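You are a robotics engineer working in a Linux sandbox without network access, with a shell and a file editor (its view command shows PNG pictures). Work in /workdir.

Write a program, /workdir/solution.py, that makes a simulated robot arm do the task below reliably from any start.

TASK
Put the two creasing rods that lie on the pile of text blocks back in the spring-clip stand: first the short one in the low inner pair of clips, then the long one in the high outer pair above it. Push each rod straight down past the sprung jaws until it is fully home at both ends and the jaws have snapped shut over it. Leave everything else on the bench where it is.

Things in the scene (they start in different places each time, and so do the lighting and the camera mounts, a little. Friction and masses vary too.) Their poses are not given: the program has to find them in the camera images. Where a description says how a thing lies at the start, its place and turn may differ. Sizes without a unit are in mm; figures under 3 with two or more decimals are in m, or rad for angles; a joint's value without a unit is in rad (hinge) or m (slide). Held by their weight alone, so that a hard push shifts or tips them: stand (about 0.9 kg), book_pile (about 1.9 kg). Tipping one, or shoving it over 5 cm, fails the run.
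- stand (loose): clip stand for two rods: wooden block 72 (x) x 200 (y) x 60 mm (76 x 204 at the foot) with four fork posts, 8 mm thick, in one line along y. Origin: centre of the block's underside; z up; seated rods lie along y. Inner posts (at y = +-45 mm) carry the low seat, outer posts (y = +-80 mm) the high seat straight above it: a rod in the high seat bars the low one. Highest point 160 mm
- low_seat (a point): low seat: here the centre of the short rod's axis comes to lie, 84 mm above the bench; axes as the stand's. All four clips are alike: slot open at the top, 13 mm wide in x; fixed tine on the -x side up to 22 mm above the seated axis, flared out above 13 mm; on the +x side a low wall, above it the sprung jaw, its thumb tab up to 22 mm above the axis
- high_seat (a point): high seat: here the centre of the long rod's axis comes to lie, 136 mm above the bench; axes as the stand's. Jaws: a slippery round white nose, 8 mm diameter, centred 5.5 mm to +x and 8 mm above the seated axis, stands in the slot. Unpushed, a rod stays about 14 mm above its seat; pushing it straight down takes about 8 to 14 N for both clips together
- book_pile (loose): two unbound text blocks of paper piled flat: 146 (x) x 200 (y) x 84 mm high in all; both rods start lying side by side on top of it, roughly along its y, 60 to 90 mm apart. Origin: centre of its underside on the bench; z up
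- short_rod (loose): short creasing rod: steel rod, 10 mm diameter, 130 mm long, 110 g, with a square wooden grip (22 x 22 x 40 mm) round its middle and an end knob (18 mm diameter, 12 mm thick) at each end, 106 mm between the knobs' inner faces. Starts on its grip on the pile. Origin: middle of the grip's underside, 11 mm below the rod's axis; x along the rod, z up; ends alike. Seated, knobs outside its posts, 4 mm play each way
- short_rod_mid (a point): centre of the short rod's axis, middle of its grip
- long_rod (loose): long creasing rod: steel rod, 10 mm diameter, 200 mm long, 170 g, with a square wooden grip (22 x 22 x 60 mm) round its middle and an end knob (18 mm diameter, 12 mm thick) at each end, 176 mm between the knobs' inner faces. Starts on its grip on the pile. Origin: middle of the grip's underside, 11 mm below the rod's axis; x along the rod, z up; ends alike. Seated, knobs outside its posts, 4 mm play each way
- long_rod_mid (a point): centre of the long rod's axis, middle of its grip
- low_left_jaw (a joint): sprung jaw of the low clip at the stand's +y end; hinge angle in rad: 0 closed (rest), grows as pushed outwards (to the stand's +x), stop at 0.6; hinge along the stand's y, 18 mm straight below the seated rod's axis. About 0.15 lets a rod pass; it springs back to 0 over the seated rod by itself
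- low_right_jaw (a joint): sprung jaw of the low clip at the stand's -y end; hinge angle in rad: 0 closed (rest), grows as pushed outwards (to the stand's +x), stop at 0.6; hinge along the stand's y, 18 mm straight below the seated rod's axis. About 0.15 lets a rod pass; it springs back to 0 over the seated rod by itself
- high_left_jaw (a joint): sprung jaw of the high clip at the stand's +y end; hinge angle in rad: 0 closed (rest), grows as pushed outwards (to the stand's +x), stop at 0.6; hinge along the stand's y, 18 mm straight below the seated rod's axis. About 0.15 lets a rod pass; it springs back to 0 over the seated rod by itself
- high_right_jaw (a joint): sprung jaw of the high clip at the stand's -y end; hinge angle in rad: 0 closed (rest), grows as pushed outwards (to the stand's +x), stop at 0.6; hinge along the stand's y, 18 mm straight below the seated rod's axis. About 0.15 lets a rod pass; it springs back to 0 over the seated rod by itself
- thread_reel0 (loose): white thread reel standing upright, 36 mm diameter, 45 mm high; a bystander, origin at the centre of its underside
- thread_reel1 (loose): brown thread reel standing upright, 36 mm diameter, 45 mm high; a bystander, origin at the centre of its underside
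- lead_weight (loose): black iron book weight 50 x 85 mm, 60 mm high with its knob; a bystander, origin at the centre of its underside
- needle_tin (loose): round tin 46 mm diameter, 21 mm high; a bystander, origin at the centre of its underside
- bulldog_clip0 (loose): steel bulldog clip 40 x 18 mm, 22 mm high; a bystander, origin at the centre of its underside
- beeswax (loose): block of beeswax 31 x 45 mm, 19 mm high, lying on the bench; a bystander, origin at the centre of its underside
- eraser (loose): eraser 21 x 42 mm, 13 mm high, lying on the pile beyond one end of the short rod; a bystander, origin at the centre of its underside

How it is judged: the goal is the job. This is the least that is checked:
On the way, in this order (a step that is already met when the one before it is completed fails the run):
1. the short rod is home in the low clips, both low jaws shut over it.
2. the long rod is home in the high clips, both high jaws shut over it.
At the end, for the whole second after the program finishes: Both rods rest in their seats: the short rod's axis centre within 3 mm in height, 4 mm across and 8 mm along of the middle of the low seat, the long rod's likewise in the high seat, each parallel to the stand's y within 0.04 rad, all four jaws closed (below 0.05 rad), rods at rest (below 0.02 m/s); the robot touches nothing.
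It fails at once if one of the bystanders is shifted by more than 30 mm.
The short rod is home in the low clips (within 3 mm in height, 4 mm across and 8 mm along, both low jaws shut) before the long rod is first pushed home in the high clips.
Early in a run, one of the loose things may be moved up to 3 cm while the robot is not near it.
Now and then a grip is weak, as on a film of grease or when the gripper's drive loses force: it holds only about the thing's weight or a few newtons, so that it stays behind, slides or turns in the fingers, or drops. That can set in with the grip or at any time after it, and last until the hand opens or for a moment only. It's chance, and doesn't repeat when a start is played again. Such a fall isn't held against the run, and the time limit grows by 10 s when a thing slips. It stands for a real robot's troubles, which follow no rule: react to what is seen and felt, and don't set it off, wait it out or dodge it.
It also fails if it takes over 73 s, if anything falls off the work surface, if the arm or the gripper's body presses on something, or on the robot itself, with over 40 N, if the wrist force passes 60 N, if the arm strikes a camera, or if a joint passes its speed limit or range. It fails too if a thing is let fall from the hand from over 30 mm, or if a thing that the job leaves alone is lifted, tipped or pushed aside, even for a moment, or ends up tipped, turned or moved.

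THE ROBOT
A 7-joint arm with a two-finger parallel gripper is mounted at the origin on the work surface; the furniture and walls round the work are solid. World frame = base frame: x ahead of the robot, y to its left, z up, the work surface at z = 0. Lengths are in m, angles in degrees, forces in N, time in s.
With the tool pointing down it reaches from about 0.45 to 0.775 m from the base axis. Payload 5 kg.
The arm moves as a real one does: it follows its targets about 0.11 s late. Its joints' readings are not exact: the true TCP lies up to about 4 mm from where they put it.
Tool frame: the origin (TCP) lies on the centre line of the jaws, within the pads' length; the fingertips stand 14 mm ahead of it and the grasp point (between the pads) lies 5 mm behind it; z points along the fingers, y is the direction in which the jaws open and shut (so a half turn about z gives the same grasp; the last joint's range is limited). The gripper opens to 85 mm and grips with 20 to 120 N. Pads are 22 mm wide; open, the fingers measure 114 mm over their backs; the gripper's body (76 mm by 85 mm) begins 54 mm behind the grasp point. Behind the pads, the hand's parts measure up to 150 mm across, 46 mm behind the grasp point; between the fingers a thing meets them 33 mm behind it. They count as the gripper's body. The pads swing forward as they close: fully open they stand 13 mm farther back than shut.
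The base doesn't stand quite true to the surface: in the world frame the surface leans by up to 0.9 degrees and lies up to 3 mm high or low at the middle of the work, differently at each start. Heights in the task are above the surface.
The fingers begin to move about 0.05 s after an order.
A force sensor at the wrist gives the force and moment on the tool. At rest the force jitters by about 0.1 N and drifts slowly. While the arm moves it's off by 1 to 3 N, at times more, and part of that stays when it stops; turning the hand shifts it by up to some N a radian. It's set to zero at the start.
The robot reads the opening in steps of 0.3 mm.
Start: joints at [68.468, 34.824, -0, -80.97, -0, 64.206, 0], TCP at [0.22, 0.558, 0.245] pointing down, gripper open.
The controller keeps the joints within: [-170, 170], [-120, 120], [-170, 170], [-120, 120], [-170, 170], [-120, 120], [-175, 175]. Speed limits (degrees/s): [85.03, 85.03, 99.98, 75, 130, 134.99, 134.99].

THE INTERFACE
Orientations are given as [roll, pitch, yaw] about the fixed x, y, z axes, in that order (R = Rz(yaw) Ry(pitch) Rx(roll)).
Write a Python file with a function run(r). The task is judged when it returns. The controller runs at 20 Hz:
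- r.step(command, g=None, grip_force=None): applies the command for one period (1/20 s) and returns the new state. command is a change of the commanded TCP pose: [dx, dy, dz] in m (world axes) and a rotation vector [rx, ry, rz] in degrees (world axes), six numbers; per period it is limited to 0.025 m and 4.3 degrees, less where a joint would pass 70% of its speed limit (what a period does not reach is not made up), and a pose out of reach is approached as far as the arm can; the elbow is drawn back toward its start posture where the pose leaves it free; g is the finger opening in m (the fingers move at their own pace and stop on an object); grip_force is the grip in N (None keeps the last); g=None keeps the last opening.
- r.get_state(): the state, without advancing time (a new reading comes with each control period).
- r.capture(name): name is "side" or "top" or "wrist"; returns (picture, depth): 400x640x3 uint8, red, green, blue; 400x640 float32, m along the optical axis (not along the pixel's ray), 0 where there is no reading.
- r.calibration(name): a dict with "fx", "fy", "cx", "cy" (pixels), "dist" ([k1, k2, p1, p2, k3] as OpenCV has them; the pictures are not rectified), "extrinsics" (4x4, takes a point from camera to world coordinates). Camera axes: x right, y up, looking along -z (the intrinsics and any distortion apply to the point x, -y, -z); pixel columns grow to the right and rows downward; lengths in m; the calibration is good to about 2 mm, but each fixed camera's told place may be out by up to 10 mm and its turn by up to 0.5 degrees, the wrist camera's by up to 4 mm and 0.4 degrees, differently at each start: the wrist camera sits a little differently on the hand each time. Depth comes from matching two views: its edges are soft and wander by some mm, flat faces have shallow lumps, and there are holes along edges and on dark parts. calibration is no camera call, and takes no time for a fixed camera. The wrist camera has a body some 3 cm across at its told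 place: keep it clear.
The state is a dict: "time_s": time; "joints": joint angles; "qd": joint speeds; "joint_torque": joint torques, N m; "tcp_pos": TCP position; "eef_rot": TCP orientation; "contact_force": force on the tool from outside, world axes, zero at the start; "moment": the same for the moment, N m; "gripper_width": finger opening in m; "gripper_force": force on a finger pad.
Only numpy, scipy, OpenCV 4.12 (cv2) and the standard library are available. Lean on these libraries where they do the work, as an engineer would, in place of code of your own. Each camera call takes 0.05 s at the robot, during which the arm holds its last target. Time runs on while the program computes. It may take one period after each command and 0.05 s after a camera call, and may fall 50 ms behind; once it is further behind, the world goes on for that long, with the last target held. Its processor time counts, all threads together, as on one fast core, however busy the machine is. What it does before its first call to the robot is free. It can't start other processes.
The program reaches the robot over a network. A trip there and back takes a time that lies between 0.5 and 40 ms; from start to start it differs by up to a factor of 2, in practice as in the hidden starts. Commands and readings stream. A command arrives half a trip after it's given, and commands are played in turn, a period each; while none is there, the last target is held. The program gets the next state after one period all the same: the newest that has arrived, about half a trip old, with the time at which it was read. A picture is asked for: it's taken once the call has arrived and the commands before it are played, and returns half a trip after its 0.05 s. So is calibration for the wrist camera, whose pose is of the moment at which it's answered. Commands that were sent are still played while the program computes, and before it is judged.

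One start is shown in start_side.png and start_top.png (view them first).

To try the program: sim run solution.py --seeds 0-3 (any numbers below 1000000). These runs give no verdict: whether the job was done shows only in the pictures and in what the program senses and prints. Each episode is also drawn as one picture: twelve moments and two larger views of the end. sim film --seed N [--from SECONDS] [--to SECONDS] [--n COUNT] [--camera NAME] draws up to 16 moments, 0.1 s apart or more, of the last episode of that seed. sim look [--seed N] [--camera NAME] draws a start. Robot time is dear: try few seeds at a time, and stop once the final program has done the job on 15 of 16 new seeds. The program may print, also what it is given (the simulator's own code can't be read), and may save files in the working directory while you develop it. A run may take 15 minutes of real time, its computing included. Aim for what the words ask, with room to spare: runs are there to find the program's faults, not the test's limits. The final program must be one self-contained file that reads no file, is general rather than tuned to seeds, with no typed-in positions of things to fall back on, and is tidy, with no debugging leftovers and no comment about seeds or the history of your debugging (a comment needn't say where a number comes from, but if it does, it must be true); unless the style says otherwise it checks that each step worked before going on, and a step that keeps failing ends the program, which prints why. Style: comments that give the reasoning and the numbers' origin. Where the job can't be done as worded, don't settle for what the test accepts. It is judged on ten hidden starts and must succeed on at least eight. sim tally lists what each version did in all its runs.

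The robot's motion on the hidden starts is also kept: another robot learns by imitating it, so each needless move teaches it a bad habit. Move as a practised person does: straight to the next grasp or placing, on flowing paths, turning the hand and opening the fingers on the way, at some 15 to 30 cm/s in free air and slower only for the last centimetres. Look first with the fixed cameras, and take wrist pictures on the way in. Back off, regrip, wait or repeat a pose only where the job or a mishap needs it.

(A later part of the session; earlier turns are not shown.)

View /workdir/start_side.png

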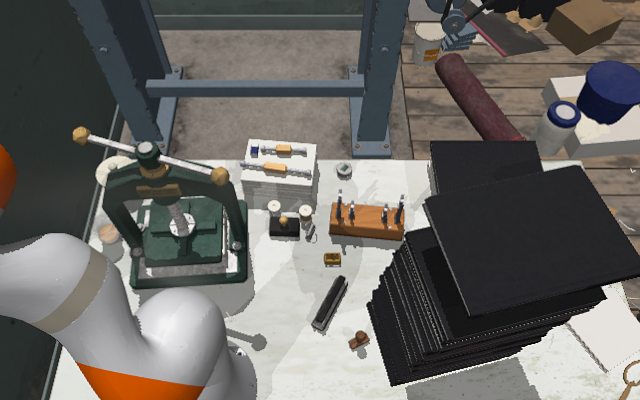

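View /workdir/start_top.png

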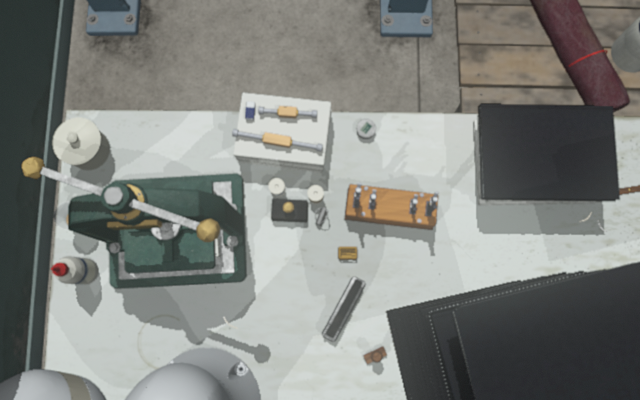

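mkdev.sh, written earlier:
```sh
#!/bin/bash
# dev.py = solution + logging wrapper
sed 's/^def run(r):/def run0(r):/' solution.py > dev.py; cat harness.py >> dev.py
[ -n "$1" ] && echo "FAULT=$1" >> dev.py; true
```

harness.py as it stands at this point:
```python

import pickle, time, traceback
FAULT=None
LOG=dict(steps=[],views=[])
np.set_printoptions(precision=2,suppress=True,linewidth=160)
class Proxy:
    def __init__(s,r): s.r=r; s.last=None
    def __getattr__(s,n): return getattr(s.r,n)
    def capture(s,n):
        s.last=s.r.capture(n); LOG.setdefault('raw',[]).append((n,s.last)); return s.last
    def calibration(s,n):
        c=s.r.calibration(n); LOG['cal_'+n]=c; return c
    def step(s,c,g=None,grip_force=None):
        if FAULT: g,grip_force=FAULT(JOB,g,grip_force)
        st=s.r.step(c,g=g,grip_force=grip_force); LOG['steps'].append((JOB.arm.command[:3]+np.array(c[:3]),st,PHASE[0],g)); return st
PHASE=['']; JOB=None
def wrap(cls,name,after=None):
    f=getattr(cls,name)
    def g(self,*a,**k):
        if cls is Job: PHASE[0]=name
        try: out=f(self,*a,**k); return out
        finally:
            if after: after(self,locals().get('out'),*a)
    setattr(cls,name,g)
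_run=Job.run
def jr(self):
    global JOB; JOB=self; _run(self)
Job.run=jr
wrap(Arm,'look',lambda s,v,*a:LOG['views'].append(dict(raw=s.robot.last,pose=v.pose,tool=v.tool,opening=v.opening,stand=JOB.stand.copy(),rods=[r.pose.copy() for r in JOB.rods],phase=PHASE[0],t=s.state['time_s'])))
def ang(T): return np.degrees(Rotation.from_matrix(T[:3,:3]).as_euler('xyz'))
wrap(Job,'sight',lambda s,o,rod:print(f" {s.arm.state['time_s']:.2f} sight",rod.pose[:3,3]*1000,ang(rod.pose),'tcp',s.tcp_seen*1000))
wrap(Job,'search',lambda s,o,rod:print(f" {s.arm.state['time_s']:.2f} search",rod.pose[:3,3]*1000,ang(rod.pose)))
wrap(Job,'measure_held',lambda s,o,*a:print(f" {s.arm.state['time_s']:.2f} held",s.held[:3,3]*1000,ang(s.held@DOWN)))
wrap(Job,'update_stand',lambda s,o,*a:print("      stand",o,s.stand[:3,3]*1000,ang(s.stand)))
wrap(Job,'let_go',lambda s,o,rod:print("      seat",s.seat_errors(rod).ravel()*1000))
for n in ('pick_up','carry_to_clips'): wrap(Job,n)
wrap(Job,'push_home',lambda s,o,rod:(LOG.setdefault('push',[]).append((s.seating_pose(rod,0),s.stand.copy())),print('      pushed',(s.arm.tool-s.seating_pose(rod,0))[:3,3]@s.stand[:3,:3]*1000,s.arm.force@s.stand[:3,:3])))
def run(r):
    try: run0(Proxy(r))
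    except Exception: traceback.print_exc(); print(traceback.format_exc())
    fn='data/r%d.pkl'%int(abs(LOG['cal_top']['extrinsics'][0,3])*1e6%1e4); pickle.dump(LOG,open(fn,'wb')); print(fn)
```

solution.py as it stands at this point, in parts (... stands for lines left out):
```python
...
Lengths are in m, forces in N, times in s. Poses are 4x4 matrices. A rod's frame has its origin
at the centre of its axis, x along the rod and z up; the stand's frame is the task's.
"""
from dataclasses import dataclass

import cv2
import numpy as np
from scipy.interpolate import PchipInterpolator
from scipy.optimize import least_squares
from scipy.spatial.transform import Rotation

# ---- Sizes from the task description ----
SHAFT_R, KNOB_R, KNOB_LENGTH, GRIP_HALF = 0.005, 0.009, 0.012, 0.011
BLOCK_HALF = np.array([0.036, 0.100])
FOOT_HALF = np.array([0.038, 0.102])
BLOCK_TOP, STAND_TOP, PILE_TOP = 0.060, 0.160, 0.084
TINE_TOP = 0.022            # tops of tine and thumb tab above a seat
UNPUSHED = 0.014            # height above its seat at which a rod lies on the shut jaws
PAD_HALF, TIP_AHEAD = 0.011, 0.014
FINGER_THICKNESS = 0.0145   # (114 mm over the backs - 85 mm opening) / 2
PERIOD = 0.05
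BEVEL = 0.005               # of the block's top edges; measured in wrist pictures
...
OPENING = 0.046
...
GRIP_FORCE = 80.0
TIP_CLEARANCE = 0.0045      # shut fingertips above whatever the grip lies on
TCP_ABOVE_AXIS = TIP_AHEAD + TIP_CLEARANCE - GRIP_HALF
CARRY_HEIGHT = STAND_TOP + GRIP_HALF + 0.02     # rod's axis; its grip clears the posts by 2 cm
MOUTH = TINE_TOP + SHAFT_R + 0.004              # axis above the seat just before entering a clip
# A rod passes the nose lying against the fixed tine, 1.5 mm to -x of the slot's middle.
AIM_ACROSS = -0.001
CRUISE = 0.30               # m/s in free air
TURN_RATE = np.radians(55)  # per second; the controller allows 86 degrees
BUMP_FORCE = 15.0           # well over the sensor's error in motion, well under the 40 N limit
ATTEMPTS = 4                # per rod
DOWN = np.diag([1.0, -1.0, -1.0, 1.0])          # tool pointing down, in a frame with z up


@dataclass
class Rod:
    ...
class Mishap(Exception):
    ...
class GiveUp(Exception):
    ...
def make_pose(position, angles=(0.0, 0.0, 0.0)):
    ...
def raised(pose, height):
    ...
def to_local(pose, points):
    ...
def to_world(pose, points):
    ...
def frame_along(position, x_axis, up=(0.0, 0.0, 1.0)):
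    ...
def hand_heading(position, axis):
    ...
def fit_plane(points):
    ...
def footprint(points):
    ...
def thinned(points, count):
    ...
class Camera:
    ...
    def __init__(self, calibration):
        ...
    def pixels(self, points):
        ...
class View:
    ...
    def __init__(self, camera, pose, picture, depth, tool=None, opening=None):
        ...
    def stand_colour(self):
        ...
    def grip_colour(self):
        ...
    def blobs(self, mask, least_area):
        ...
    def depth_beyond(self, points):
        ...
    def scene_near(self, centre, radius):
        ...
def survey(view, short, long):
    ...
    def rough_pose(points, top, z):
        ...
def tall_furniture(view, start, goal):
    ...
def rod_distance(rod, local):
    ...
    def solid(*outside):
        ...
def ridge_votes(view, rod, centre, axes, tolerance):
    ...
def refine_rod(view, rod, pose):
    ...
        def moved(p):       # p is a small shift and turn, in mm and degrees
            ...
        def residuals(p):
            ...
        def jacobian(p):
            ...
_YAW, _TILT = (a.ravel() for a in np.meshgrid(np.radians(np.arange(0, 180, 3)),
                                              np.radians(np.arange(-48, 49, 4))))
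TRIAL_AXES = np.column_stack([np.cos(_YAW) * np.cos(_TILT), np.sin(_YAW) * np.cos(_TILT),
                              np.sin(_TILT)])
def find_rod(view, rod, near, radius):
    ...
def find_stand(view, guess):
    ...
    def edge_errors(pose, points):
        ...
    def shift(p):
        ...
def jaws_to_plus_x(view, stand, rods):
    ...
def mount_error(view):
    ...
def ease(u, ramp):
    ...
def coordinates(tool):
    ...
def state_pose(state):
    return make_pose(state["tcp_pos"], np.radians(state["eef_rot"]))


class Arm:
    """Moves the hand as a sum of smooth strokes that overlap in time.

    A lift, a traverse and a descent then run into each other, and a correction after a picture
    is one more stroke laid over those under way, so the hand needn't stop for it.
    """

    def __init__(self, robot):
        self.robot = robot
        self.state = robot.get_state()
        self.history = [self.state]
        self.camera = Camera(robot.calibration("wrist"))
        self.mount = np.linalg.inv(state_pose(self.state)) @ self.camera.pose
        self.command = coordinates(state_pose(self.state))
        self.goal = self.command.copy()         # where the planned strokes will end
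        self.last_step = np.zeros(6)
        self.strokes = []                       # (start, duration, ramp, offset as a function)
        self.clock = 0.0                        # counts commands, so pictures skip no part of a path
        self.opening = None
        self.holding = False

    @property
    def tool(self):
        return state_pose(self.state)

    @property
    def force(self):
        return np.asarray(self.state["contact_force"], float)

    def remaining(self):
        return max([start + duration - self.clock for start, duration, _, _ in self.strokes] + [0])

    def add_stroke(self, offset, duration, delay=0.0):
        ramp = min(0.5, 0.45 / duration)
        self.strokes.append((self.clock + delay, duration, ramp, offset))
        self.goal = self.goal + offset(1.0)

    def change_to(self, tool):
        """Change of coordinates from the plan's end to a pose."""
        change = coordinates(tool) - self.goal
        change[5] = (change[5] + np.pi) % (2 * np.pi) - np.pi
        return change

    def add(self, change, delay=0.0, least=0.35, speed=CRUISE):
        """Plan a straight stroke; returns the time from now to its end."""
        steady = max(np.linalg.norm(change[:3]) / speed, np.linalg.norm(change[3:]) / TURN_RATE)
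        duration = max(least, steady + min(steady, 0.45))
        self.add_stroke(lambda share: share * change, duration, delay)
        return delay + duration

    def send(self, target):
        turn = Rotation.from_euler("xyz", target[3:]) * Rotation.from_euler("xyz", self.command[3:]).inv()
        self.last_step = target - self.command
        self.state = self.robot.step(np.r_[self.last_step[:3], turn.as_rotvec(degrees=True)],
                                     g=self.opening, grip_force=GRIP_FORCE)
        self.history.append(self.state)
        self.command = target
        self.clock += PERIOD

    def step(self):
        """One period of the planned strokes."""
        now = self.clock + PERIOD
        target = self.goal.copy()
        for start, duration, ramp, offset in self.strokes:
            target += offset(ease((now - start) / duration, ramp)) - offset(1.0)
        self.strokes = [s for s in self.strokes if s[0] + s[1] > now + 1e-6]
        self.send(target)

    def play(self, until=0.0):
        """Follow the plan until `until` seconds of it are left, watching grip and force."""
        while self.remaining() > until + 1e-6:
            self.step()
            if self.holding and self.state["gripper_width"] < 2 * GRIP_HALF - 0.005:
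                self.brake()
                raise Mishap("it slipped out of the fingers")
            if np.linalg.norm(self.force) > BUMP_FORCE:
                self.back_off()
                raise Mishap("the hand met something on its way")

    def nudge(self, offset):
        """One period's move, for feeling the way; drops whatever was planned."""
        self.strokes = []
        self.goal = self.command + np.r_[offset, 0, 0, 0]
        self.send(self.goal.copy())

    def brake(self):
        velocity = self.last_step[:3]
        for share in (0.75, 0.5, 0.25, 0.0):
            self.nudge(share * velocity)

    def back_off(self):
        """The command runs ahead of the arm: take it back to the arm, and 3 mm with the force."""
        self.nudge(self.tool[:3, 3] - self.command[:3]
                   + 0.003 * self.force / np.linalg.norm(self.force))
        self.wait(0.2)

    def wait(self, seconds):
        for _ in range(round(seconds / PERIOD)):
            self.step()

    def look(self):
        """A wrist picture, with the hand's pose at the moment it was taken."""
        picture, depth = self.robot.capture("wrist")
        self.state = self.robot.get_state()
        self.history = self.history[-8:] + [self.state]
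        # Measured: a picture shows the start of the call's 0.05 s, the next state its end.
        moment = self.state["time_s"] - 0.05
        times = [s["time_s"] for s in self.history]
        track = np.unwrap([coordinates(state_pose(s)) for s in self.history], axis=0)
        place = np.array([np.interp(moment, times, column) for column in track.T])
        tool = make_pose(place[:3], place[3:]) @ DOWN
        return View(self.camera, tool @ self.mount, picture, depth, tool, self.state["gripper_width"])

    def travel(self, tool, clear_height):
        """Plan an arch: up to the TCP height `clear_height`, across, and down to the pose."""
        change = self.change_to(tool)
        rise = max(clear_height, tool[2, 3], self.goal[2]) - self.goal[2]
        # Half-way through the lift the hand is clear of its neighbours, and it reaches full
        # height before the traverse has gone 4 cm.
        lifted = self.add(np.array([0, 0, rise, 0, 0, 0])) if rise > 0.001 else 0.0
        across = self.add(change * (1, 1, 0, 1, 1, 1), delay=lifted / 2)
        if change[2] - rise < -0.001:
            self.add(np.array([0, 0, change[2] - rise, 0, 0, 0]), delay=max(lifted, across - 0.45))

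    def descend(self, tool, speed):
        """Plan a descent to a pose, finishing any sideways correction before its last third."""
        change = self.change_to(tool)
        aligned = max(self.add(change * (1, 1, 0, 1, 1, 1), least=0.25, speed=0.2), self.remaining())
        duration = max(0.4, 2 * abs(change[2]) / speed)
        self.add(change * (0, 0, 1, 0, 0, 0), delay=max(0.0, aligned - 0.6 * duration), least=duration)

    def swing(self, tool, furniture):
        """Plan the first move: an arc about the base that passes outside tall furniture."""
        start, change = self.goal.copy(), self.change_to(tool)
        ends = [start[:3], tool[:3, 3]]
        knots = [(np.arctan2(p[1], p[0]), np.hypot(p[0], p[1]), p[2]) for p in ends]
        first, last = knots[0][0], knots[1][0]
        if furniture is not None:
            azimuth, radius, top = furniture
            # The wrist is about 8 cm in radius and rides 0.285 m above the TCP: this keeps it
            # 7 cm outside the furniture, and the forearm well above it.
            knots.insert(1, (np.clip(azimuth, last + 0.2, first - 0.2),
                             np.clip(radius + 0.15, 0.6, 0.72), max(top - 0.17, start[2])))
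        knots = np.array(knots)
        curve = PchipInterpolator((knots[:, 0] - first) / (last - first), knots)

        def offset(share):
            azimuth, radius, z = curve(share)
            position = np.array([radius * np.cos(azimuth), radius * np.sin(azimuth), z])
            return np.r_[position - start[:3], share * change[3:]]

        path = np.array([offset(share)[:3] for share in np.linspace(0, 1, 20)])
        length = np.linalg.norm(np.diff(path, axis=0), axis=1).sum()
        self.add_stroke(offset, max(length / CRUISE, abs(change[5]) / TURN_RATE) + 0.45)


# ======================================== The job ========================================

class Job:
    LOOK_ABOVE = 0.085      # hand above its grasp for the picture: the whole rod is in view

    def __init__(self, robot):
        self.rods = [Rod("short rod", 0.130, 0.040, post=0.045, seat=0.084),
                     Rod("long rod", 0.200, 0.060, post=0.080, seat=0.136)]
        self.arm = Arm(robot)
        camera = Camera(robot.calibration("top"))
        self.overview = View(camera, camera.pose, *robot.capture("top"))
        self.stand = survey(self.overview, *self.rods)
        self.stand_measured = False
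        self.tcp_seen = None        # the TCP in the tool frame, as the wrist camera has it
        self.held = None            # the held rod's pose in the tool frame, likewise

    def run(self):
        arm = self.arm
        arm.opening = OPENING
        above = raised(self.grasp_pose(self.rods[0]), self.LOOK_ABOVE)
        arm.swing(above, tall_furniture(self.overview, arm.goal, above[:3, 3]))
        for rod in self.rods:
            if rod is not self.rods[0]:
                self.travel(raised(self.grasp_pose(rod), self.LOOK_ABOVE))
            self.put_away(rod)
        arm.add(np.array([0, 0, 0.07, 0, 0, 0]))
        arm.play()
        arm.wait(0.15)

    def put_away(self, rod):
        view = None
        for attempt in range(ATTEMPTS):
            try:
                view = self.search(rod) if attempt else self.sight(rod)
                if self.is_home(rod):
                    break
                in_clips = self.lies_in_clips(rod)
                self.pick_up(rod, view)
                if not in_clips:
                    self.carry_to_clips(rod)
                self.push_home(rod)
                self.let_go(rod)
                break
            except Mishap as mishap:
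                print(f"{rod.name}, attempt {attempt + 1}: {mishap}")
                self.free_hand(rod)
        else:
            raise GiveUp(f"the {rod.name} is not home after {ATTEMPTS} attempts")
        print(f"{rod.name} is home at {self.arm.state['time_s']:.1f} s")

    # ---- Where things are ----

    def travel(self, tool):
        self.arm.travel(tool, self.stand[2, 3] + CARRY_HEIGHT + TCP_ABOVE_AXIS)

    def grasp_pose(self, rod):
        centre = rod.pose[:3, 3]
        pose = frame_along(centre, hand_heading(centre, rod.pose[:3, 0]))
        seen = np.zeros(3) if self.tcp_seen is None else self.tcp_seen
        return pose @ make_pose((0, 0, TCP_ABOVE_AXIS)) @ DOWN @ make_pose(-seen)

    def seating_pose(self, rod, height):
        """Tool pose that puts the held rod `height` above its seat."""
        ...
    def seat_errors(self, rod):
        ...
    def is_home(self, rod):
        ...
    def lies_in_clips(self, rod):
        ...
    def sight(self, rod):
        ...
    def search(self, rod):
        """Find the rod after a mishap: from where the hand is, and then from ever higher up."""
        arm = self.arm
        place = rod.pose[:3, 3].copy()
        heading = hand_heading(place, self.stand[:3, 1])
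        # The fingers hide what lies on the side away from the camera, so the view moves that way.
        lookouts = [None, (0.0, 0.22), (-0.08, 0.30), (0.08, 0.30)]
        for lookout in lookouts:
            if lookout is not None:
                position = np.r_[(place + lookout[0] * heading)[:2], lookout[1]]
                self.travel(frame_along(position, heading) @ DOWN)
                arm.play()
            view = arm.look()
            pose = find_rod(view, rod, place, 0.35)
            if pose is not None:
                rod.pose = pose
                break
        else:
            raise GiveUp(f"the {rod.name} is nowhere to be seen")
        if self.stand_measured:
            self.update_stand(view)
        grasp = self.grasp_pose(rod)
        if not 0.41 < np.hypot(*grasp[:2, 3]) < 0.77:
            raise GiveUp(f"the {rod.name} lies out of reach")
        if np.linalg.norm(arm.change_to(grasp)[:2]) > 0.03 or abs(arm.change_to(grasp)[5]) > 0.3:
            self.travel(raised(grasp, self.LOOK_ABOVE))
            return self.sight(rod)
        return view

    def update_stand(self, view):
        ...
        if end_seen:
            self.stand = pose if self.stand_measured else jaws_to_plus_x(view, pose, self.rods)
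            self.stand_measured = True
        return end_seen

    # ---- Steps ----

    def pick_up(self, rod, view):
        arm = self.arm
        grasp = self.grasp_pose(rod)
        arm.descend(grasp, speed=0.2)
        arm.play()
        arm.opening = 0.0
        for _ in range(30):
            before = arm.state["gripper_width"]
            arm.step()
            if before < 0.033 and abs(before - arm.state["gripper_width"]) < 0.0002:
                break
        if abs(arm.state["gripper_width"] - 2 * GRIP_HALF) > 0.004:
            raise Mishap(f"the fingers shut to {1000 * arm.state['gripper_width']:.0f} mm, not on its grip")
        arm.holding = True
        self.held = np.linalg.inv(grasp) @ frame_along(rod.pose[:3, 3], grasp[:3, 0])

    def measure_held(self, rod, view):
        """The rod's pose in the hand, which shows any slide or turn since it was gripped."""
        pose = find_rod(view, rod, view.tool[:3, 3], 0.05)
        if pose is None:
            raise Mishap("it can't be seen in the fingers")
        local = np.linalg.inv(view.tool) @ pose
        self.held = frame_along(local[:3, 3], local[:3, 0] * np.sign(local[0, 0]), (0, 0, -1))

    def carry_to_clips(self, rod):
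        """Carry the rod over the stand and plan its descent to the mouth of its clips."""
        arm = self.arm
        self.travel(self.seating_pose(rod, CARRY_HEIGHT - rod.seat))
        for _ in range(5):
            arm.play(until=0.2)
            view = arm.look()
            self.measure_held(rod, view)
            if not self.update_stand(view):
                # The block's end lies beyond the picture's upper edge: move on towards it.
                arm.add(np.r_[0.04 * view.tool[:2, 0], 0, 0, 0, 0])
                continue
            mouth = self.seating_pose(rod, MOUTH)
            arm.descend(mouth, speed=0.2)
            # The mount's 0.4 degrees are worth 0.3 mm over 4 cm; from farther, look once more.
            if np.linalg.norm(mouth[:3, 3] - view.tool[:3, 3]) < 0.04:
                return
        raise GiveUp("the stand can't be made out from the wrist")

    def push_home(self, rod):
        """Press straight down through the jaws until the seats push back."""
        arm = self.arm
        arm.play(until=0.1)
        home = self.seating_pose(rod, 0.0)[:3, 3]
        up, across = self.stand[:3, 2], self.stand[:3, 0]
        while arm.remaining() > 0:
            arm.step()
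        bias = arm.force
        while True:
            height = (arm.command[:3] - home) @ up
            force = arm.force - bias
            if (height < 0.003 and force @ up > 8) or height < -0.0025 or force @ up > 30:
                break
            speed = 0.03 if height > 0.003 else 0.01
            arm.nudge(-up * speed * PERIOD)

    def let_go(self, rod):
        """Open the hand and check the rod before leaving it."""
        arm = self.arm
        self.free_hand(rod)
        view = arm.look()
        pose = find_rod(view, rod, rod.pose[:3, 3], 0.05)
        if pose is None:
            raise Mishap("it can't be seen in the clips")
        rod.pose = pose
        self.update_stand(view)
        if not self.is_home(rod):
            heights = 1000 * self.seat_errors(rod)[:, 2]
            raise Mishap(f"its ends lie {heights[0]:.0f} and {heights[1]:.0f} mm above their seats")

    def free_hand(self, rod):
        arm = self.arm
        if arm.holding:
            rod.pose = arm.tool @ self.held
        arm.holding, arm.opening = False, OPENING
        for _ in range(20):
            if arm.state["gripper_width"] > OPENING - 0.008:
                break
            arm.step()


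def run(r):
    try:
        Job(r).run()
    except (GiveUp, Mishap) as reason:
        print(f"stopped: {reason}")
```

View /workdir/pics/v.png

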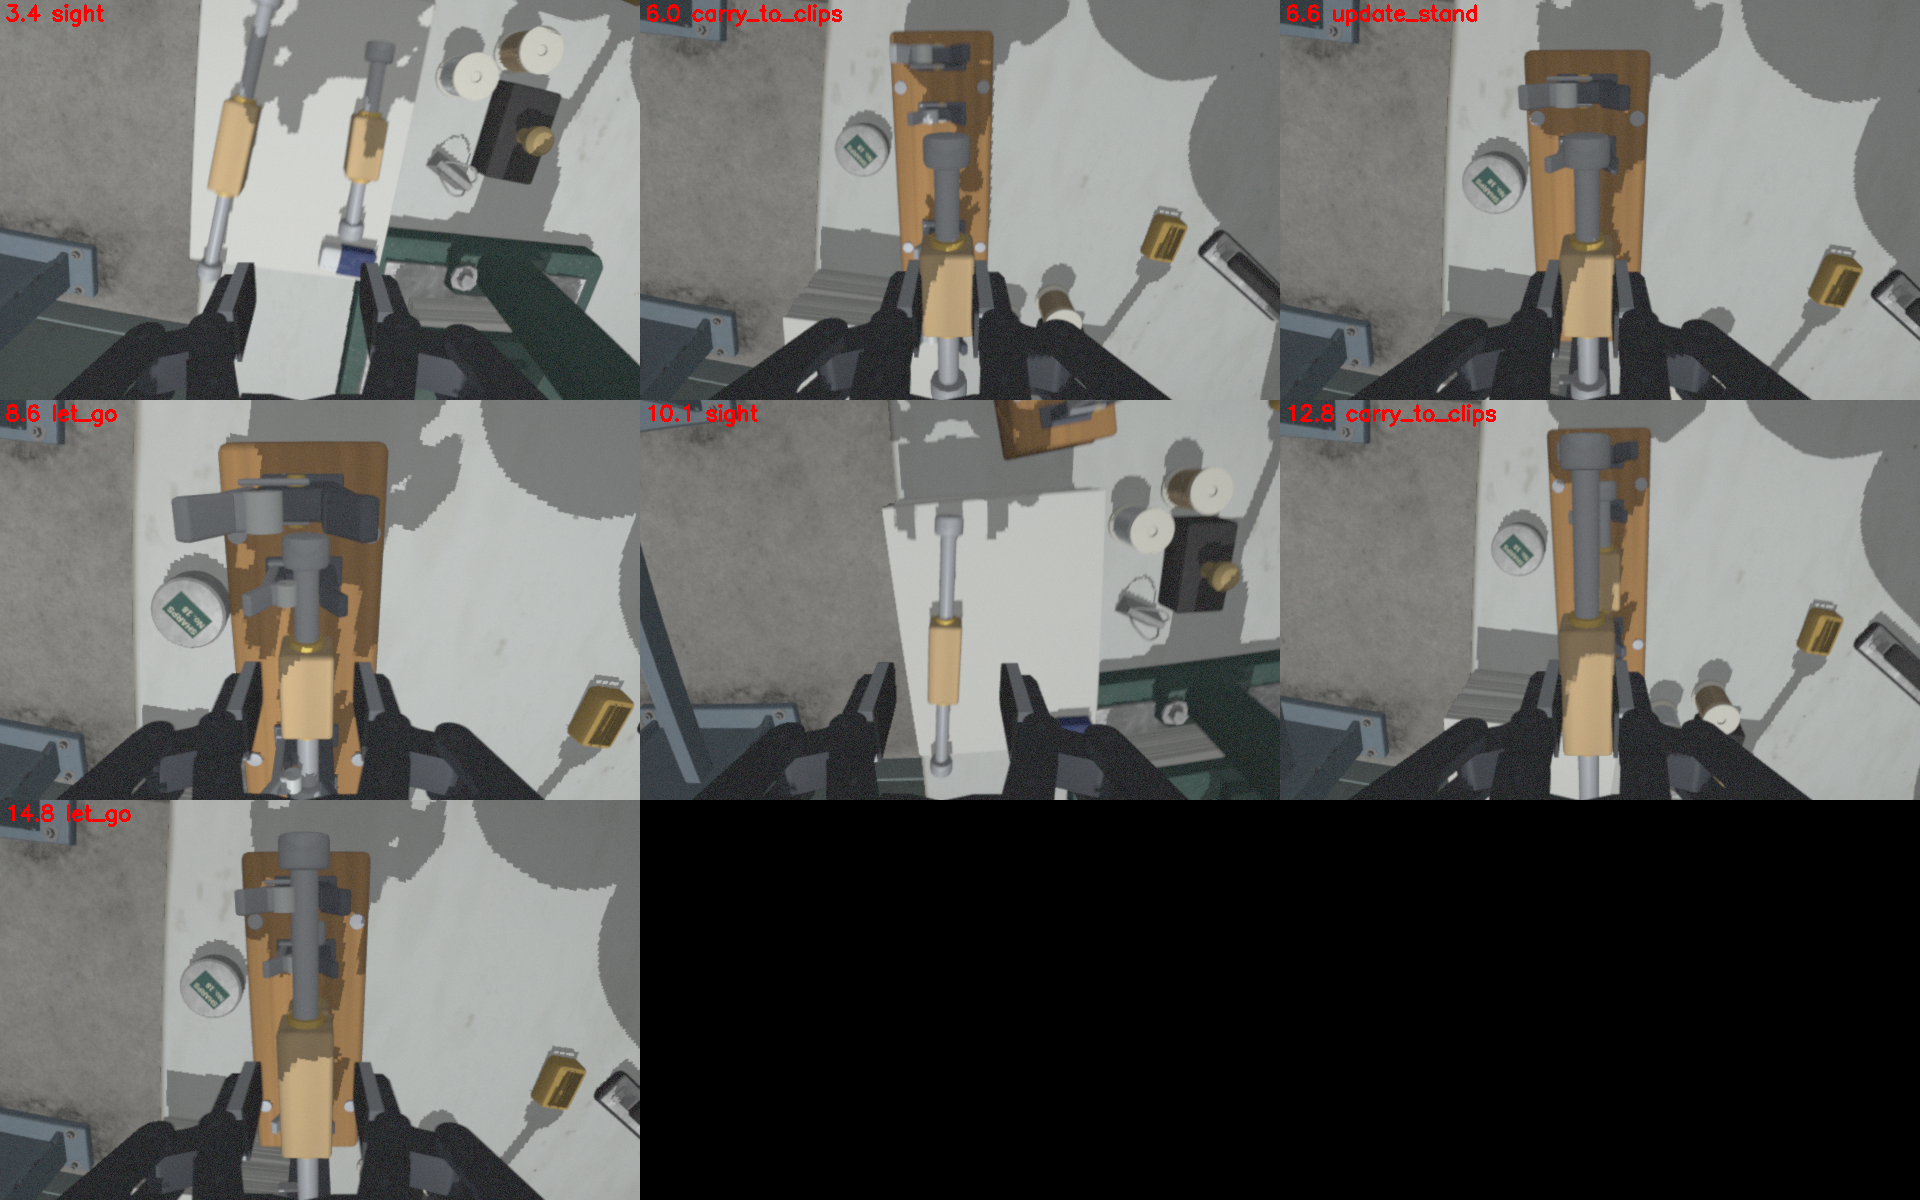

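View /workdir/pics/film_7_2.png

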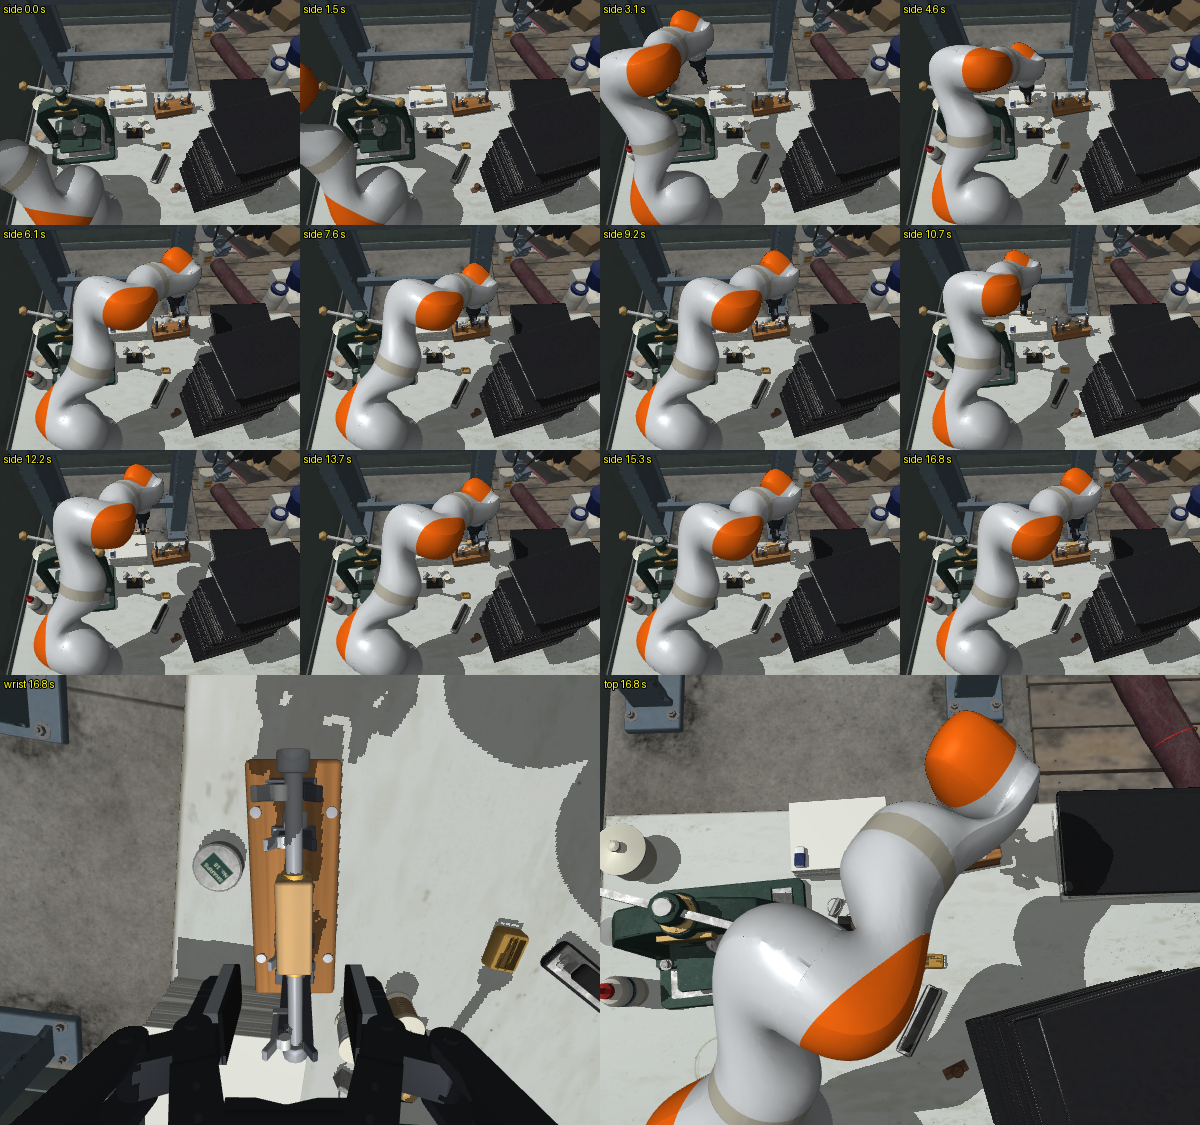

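```bash
cd /workdir; python3 - <<'E'
s=open('solution.py').read()
def rep(a,b):
    global s
    assert s.count(a)==1,a
    s=s.replace(a,b)
def between(a,b,new):
    global s
    i=s.index(a); j=s.index(b,i); s=s[:i]+new+s[j:]
rep("import PchipInterpolator","import CubicSpline, PchipInterpolator")
rep("BUMP_FORCE = 15.0           # well over the sensor's error in motion, well under the 40 N limit",
    "BUMP_FORCE = 22.0           # over the jaws' 14 N plus the sensor's error, well under the limits")
between("    def send(self, target):","    def travel(self, tool, clear_height):",'''    def planned(self, ahead):
        """The coordinates that the plan calls for `ahead` seconds from now."""
        target = self.goal.copy()
        for start, duration, ramp, offset in self.strokes:
            target += offset(ease((self.clock + ahead - start) / duration, ramp)) - offset(1.0)
        return target

    def step(self, extra=(0.0, 0.0, 0.0)):
        """One period of the planned strokes, with an extra shift for feeling the way."""
        self.goal[:3] += extra
        target = self.planned(PERIOD)
        turn = (Rotation.from_euler("xyz", target[3:])
                * Rotation.from_euler("xyz", self.command[3:]).inv())
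        self.last_shift = target[:3] - self.command[:3]
        self.state = self.robot.step(np.r_[self.last_shift, turn.as_rotvec(degrees=True)],
                                     g=self.opening, grip_force=GRIP_FORCE)
        self.history.append(self.state)
        self.command = target
        self.clock += PERIOD
        self.strokes = [s for s in self.strokes if s[0] + s[1] > self.clock + 1e-6]

    def watch(self):
        """Stop if the grip is lost or the hand runs into something."""
        if self.holding and self.state["gripper_width"] < 2 * GRIP_HALF - 0.005:
            self.holding = False
            self.brake()
            raise Mishap("it slipped out of the fingers")
        if np.linalg.norm(self.force) > BUMP_FORCE:
            self.hold_here(0.002 * self.force / np.linalg.norm(self.force))
            self.wait(0.2)
            raise Mishap("the hand met something in its way")

    def play(self, until=0.0):
        """Follow the plan until `until` seconds of it are left."""
        while self.remaining() > until + 1e-6:
            self.step()
            self.watch()

    def wait(self, seconds):
        for _ in range(round(seconds / PERIOD)):
            self.step()

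    def brake(self):
        self.strokes, self.goal, shift = [], self.command.copy(), self.last_shift
        for share in (0.75, 0.5, 0.25, 0.0):
            self.step(share * shift)

    def hold_here(self, offset=0.0):
        """Take the command back to the arm, which lags it, so that a contact isn't pressed on:
        against a hard stop the force was measured to grow by about 20 N a millimetre."""
        self.strokes, self.goal = [], self.command.copy()
        self.step(np.clip(self.tool[:3, 3] + offset - self.command[:3], -0.012, 0.012))

    def look(self):
        """A wrist picture, with the hand's pose at the moment it was taken."""
        picture, depth = self.robot.capture("wrist")
        self.state = self.robot.get_state()
        self.history = self.history[-6:] + [self.state]
        # Measured: a picture is 0.050 to 0.058 s older than the state that follows it.
        times, first = np.unique([s["time_s"] for s in self.history], return_index=True)
        track = np.unwrap([coordinates(state_pose(self.history[i])) for i in first], axis=0)
        place = CubicSpline(times, track)(self.state["time_s"] - 0.054)
        tool = make_pose(place[:3], place[3:]) @ DOWN
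        return View(self.camera, tool @ self.mount, picture, depth, tool, self.state["gripper_width"])

''')
rep("self.last_step = np.zeros(6)","self.last_shift = np.zeros(3)")
between("    def descend(self, tool, speed):","    def swing(",'''    def align(self, tool):
        """Plan the sideways shift and the turn to a pose, leaving the height alone."""
        self.add(self.change_to(tool) * (1, 1, 0, 1, 1, 1), least=0.25, speed=0.2)

    def descend(self, tool, straight):
        """Plan a descent to a pose whose last `straight` metres are true to 2 mm and a degree."""
        self.align(tool)
        aligned = next(t for t in np.arange(0, self.remaining() + 2 * PERIOD, PERIOD) if np.all(
            np.abs(self.planned(t) - self.goal) < (0.002, 0.002, np.inf, 0.017, 0.017, 0.017)))
        drop = self.goal[2] - tool[2, 3]
        duration = max(0.4, 2 * abs(drop) / 0.2)        # 0.2 m/s half-way, dying away to the end
        free = next(u for u in np.linspace(0, 1, 21) if drop * (1 - ease(u, 0.5)) <= straight)
        self.add(np.array([0, 0, -drop, 0, 0, 0]), max(0.0, aligned - free * duration), duration)

''')
between("    def put_away(self, rod):","    # ---- Where things are ----",'''    def put_away(self, rod):
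        """Seat one rod. After a mishap, carry on from wherever the rod now is."""
        for attempt in range(1, ATTEMPTS + 1):
            try:
                self.seat(rod, self.sight if attempt == 1 else self.search)
                print(f"the {rod.name} is home at {self.arm.state['time_s']:.1f} s")
                return
            except Mishap as mishap:
                print(f"{rod.name}, attempt {attempt}, {self.arm.state['time_s']:.1f} s: {mishap}")
                if self.held is not None:
                    rod.pose = self.arm.tool @ self.held
        raise GiveUp(f"the {rod.name} is not home after {ATTEMPTS} attempts")

    def seat(self, rod, locate):
        if not self.arm.holding:
            view = locate(rod)
            if self.is_home(rod):
                return
            self.pick_up(rod, view)
        if self.lies_in_clips(rod):
            # Level it first, in case one end is home and the other not.
            self.arm.align(self.seating_pose(rod, 0.0))
            self.arm.play()
        else:
            self.carry_to_clips(rod)
        self.push_home(rod)
        self.let_go(rod)

''')
rep('''        arm = self.arm
        place = rod.pose[:3, 3].copy()
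''','''        arm = self.arm
        self.open_hand()
        place = rod.pose[:3, 3].copy()
''')
between("    def pick_up(self, rod, view):","def run(r):",'''    def pick_up(self, rod, view):
        arm = self.arm
        grasp, arm.opening = self.clear_grasp(rod, view)
        arm.descend(grasp, straight=0.03)
        # The fingers take 0.25 s to reach the grip, by when the arm has come to rest.
        arm.play(until=PERIOD)
        arm.opening = 0.0
        for _ in range(30):
            before = arm.state["gripper_width"]
            arm.step()
            width = arm.state["gripper_width"]
            if width < 0.030 and before - width < 0.0002:
                break
        if abs(width - 2 * GRIP_HALF) > 0.004:
            raise Mishap(f"the fingers shut to {1000 * width:.0f} mm, not on its grip")
        arm.holding = True
        self.held = np.linalg.inv(grasp) @ frame_along(rod.pose[:3, 3], grasp[:3, 0])
        self.picked_from = grasp @ self.held

    def clear_grasp(self, rod, view):
        """(tool pose, opening) that keeps the hand off the rod's neighbours. On the pile the
        plain grasp always does; a fallen rod may need narrower fingers or a shift along it."""
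        plain = self.grasp_pose(rod)
        points = view.scene_near(rod.pose[:3, 3], 0.16)
        points = points[rod_distance(rod, to_local(rod.pose, points)) > 0.004]
        slack = rod.grip_length / 2 - PAD_HALF
        for opening in (OPENING, 0.032):
            for along in (0.0, slack, -slack):
                grasp = plain @ make_pose((along, 0, 0))
                x, y, z = (to_local(grasp, points) - self.tcp_seen).T
                # Pads up to 25 mm behind the TCP, their links behind that, then the body.
                pads = (z < TIP_AHEAD - 0.003) & (np.abs(x) < PAD_HALF + 0.001)
                pads &= (np.abs(y) > GRIP_HALF + 0.004) & (np.abs(y) < opening / 2 + FINGER_THICKNESS)
                links = (z < -0.025) & (np.abs(x) < 0.02) & (np.abs(y) < opening / 2 + 0.033)
                body = (z < -0.059) & (np.abs(x) < 0.04) & (np.abs(y) < 0.045)
                if np.sum(pads | links | body) < 25:
                    return grasp, opening
        raise GiveUp(f"the {rod.name} lies where the fingers can't get at it")

    def measure_held(self, rod, view):
        """Update the rod's pose in the hand, which shows any slide or turn since it was gripped."""
        pose = find_rod(view, rod, view.tool[:3, 3], 0.05)
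        if pose is not None:
            local = np.linalg.inv(view.tool) @ pose
            self.held = frame_along(local[:3, 3], local[:3, 0] * np.sign(local[0, 0]), (0, 0, -1))
        return pose is not None

    def carry_to_clips(self, rod):
        """Carry the rod over the stand and start it down towards the mouth of its clips.

        A picture on arrival aims the descent. A last one, taken once the hand no longer moves
        sideways and the picture's timing can't mislead, gives the final correction.
        """
        arm = self.arm
        self.travel(self.seating_pose(rod, CARRY_HEIGHT - rod.seat))
        straight = STAND_TOP + GRIP_HALF + 0.004 - (rod.seat + MOUTH)
        descending = False
        for _ in range(6):
            arm.play(until=0.15)
            view = arm.look()
            rod_seen = self.measure_held(rod, view)
            # Tilted by more than 15 degrees, the gripper's body would come near the high posts.
            if abs(self.held[2, 0]) > np.sin(np.radians(15)):
                self.put_back(rod)
                raise Mishap("it turned in the fingers and was laid down for a new grasp")
            if not self.update_stand(view):
                if not descending:
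                    # The block's end lies beyond the picture's upper edge: move on towards it.
                    arm.add(np.r_[0.04 * view.tool[:2, 0], 0, 0, 0, 0])
                continue
            mouth = self.seating_pose(rod, MOUTH)
            if descending and rod_seen and np.linalg.norm(arm.change_to(mouth)[:3]) < 0.004:
                arm.align(mouth)
                return
            arm.descend(mouth, straight)
            descending = True
        raise GiveUp(f"the {rod.name} and the stand can't be made out from the wrist")

    def press_down(self, goal, up, slow_from):
        """Go down along -up until something near `goal` pushes back, or to 2.5 mm past it.

        The force is taken against its value in free air just before, which holds the rod's weight
        and the sensor's offset. At 10 mm/s the arm's lag adds little force after the touch.
        """
        arm = self.arm
        free_air = []
        while (arm.command[:3] - goal) @ up > -0.0025:
            height = (arm.tool[:3, 3] - goal) @ up
            if height > UNPUSHED + 0.002 or not free_air:
                free_air.append(arm.force @ up)
            if height < slow_from and arm.force @ up - np.median(free_air[-4:]) > 6.0:
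                arm.hold_here()
                return
            speed = np.interp((arm.command[:3] - goal) @ up, [slow_from, slow_from + 0.002, UNPUSHED + 0.01],
                              [0.010, 0.028, 0.045])
            under_way = (arm.command - arm.planned(PERIOD))[:3] @ up
            arm.step(-up * max(0.0, speed * PERIOD - under_way))
            arm.watch()

    def push_home(self, rod):
        """Push straight down through the jaws until the seats push back. Within 3 mm of them
        the noses are past and draw the rod down, so a force from below can only be the seats."""
        self.press_down(self.seating_pose(rod, 0.0)[:3, 3], self.stand[:3, 2], slow_from=0.003)

    def put_back(self, rod):
        """Lay the rod down where it was picked up."""
        place = self.picked_from @ np.linalg.inv(self.held)
        self.travel(raised(place, self.LOOK_ABOVE))
        self.arm.descend(raised(place, 0.012), straight=0.03)
        self.arm.play(until=0.1)
        self.press_down(place[:3, 3], np.array([0.0, 0.0, 1.0]), slow_from=0.006)
        rod.pose = self.arm.tool @ self.held
        self.open_hand()

    def let_go(self, rod):
        """Open the hand and see that the rod is home: a weak grip slides instead of pushing."""
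        rod.pose = self.arm.tool @ self.held
        self.open_hand()
        view = self.arm.look()
        pose = find_rod(view, rod, rod.pose[:3, 3], 0.05)
        if pose is None:
            raise Mishap("it can't be seen in the clips")
        rod.pose = pose
        self.update_stand(view)
        if not self.is_home(rod):
            heights = 1000 * self.seat_errors(rod)[:, 2]
            raise Mishap(f"its ends lie {heights[0]:.0f} and {heights[1]:.0f} mm above their seats")

    def open_hand(self):
        arm = self.arm
        arm.holding, arm.opening, self.held = False, OPENING, None
        for _ in range(20):
            arm.step()
            if arm.state["gripper_width"] > OPENING - 0.008:
                return
        raise GiveUp("the fingers don't open")


''')
rep('''        self.held = None            # the held rod's pose in the tool frame, likewise
''','''        self.held = None            # the held rod's pose in the tool frame, likewise
        self.picked_from = None     # its pose before it was lifted
''')
open('solution.py','w').write(s)
h=open('harness.py').read()
h=h.replace("s.seat_errors(rod).ravel()*1000)","s.seat_errors(rod).ravel()*1000)").replace('held",s.held','held",o,s.held')
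open('harness.py','w').write(h)
E
./mkdev.sh; sim run dev.py --seeds 3-6
```

```text
seed 3: ran (5.42 s, 0.06 s of it while the program computed)
  peaks (forces smoothed over 0.04 s; joint_speed as a share of its limit): {'wrist_N': 3.95, 'joint_speed': 0.29}
  printed:
     4.12 sight [ 448.24 -318.41   96.19] [  0.    -0.08 118.17] tcp [ 0.34 -0.14 -0.17]
    stopped: the short rod lies where the fingers can't get at it
    data/r4908.pkl
seed 4: ran (4.78 s, 0.07 s of it while the program computed)
  peaks (forces smoothed over 0.04 s; joint_speed as a share of its limit): {'wrist_N': 4.32, 'joint_speed': 0.28}
  printed:
     3.48 sight [ 574.47 -174.72   95.21] [  0.    -0.06 107.78] tcp [ 0.36 -0.17  2.05]
    stopped: the short rod lies where the fingers can't get at it
    data/r6605.pkl
seed 5: ran (4.73 s, 0.07 s of it while the program computed)
  peaks (forces smoothed over 0.04 s; joint_speed as a share of its limit): {'wrist_N': 4.21, 'joint_speed': 0.28}
  printed:
     3.43 sight [ 567.76 -153.76   95.51] [ 0.   -0.6  85.88] tcp [2.48 0.56 1.83]
    stopped: the short rod lies where the fingers can't get at it
    data/r468.pkl
seed 6: ran (11.12 s, 0.05 s of it while the program computed)
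  peaks (forces smoothed over 0.04 s; joint_speed as a share of its limit): {'wrist_N': 15.75, 'joint_speed': 0.33}
  printed:
     3.41 sight [ 619.09 -155.15  100.7 ] [-0.   -0.3  96.88] tcp [-0.36  0.9  -0.67]
     6.17 held True [0.12 0.95 7.15] [ 0.    0.1  -0.18]
          stand True [ 480.69 -419.91    6.2 ] [ -0.03   0.38 -10.3 ]
     6.82 held True [0.17 0.85 7.11] [-0.    0.05 -0.13]
          stand True [ 480.55 -419.66    6.89] [ -0.02   0.47 -10.32]
          pushed [ 0.05 -0.06 -0.88] [-4.6  -0.32 18.91]
          stand True [ 481.15 -419.56    6.48] [  0.07   0.39 -10.37]
          seat [-1.21 -0.32 -0.06 -1.46 -0.32 -0.06]
    the short rod is home at 8.4 s
     9.82 sight [ 542.87 -172.44  100.43] [  0.    -0.31 103.2 ] tcp [-0.36  0.9  -0.67]
    stopped: the long rod lies where the fingers can't get at it
    data/r1279.pkl
seed 3 drawn, picture: /workdir/pics/film_11_3.png
seed 4 drawn, picture: /workdir/pics/film_11_4.png
seed 5 drawn, picture: /workdir/pics/film_11_5.png
seed 6 drawn, picture: /workdir/pics/film_11_6.png
4 run
```

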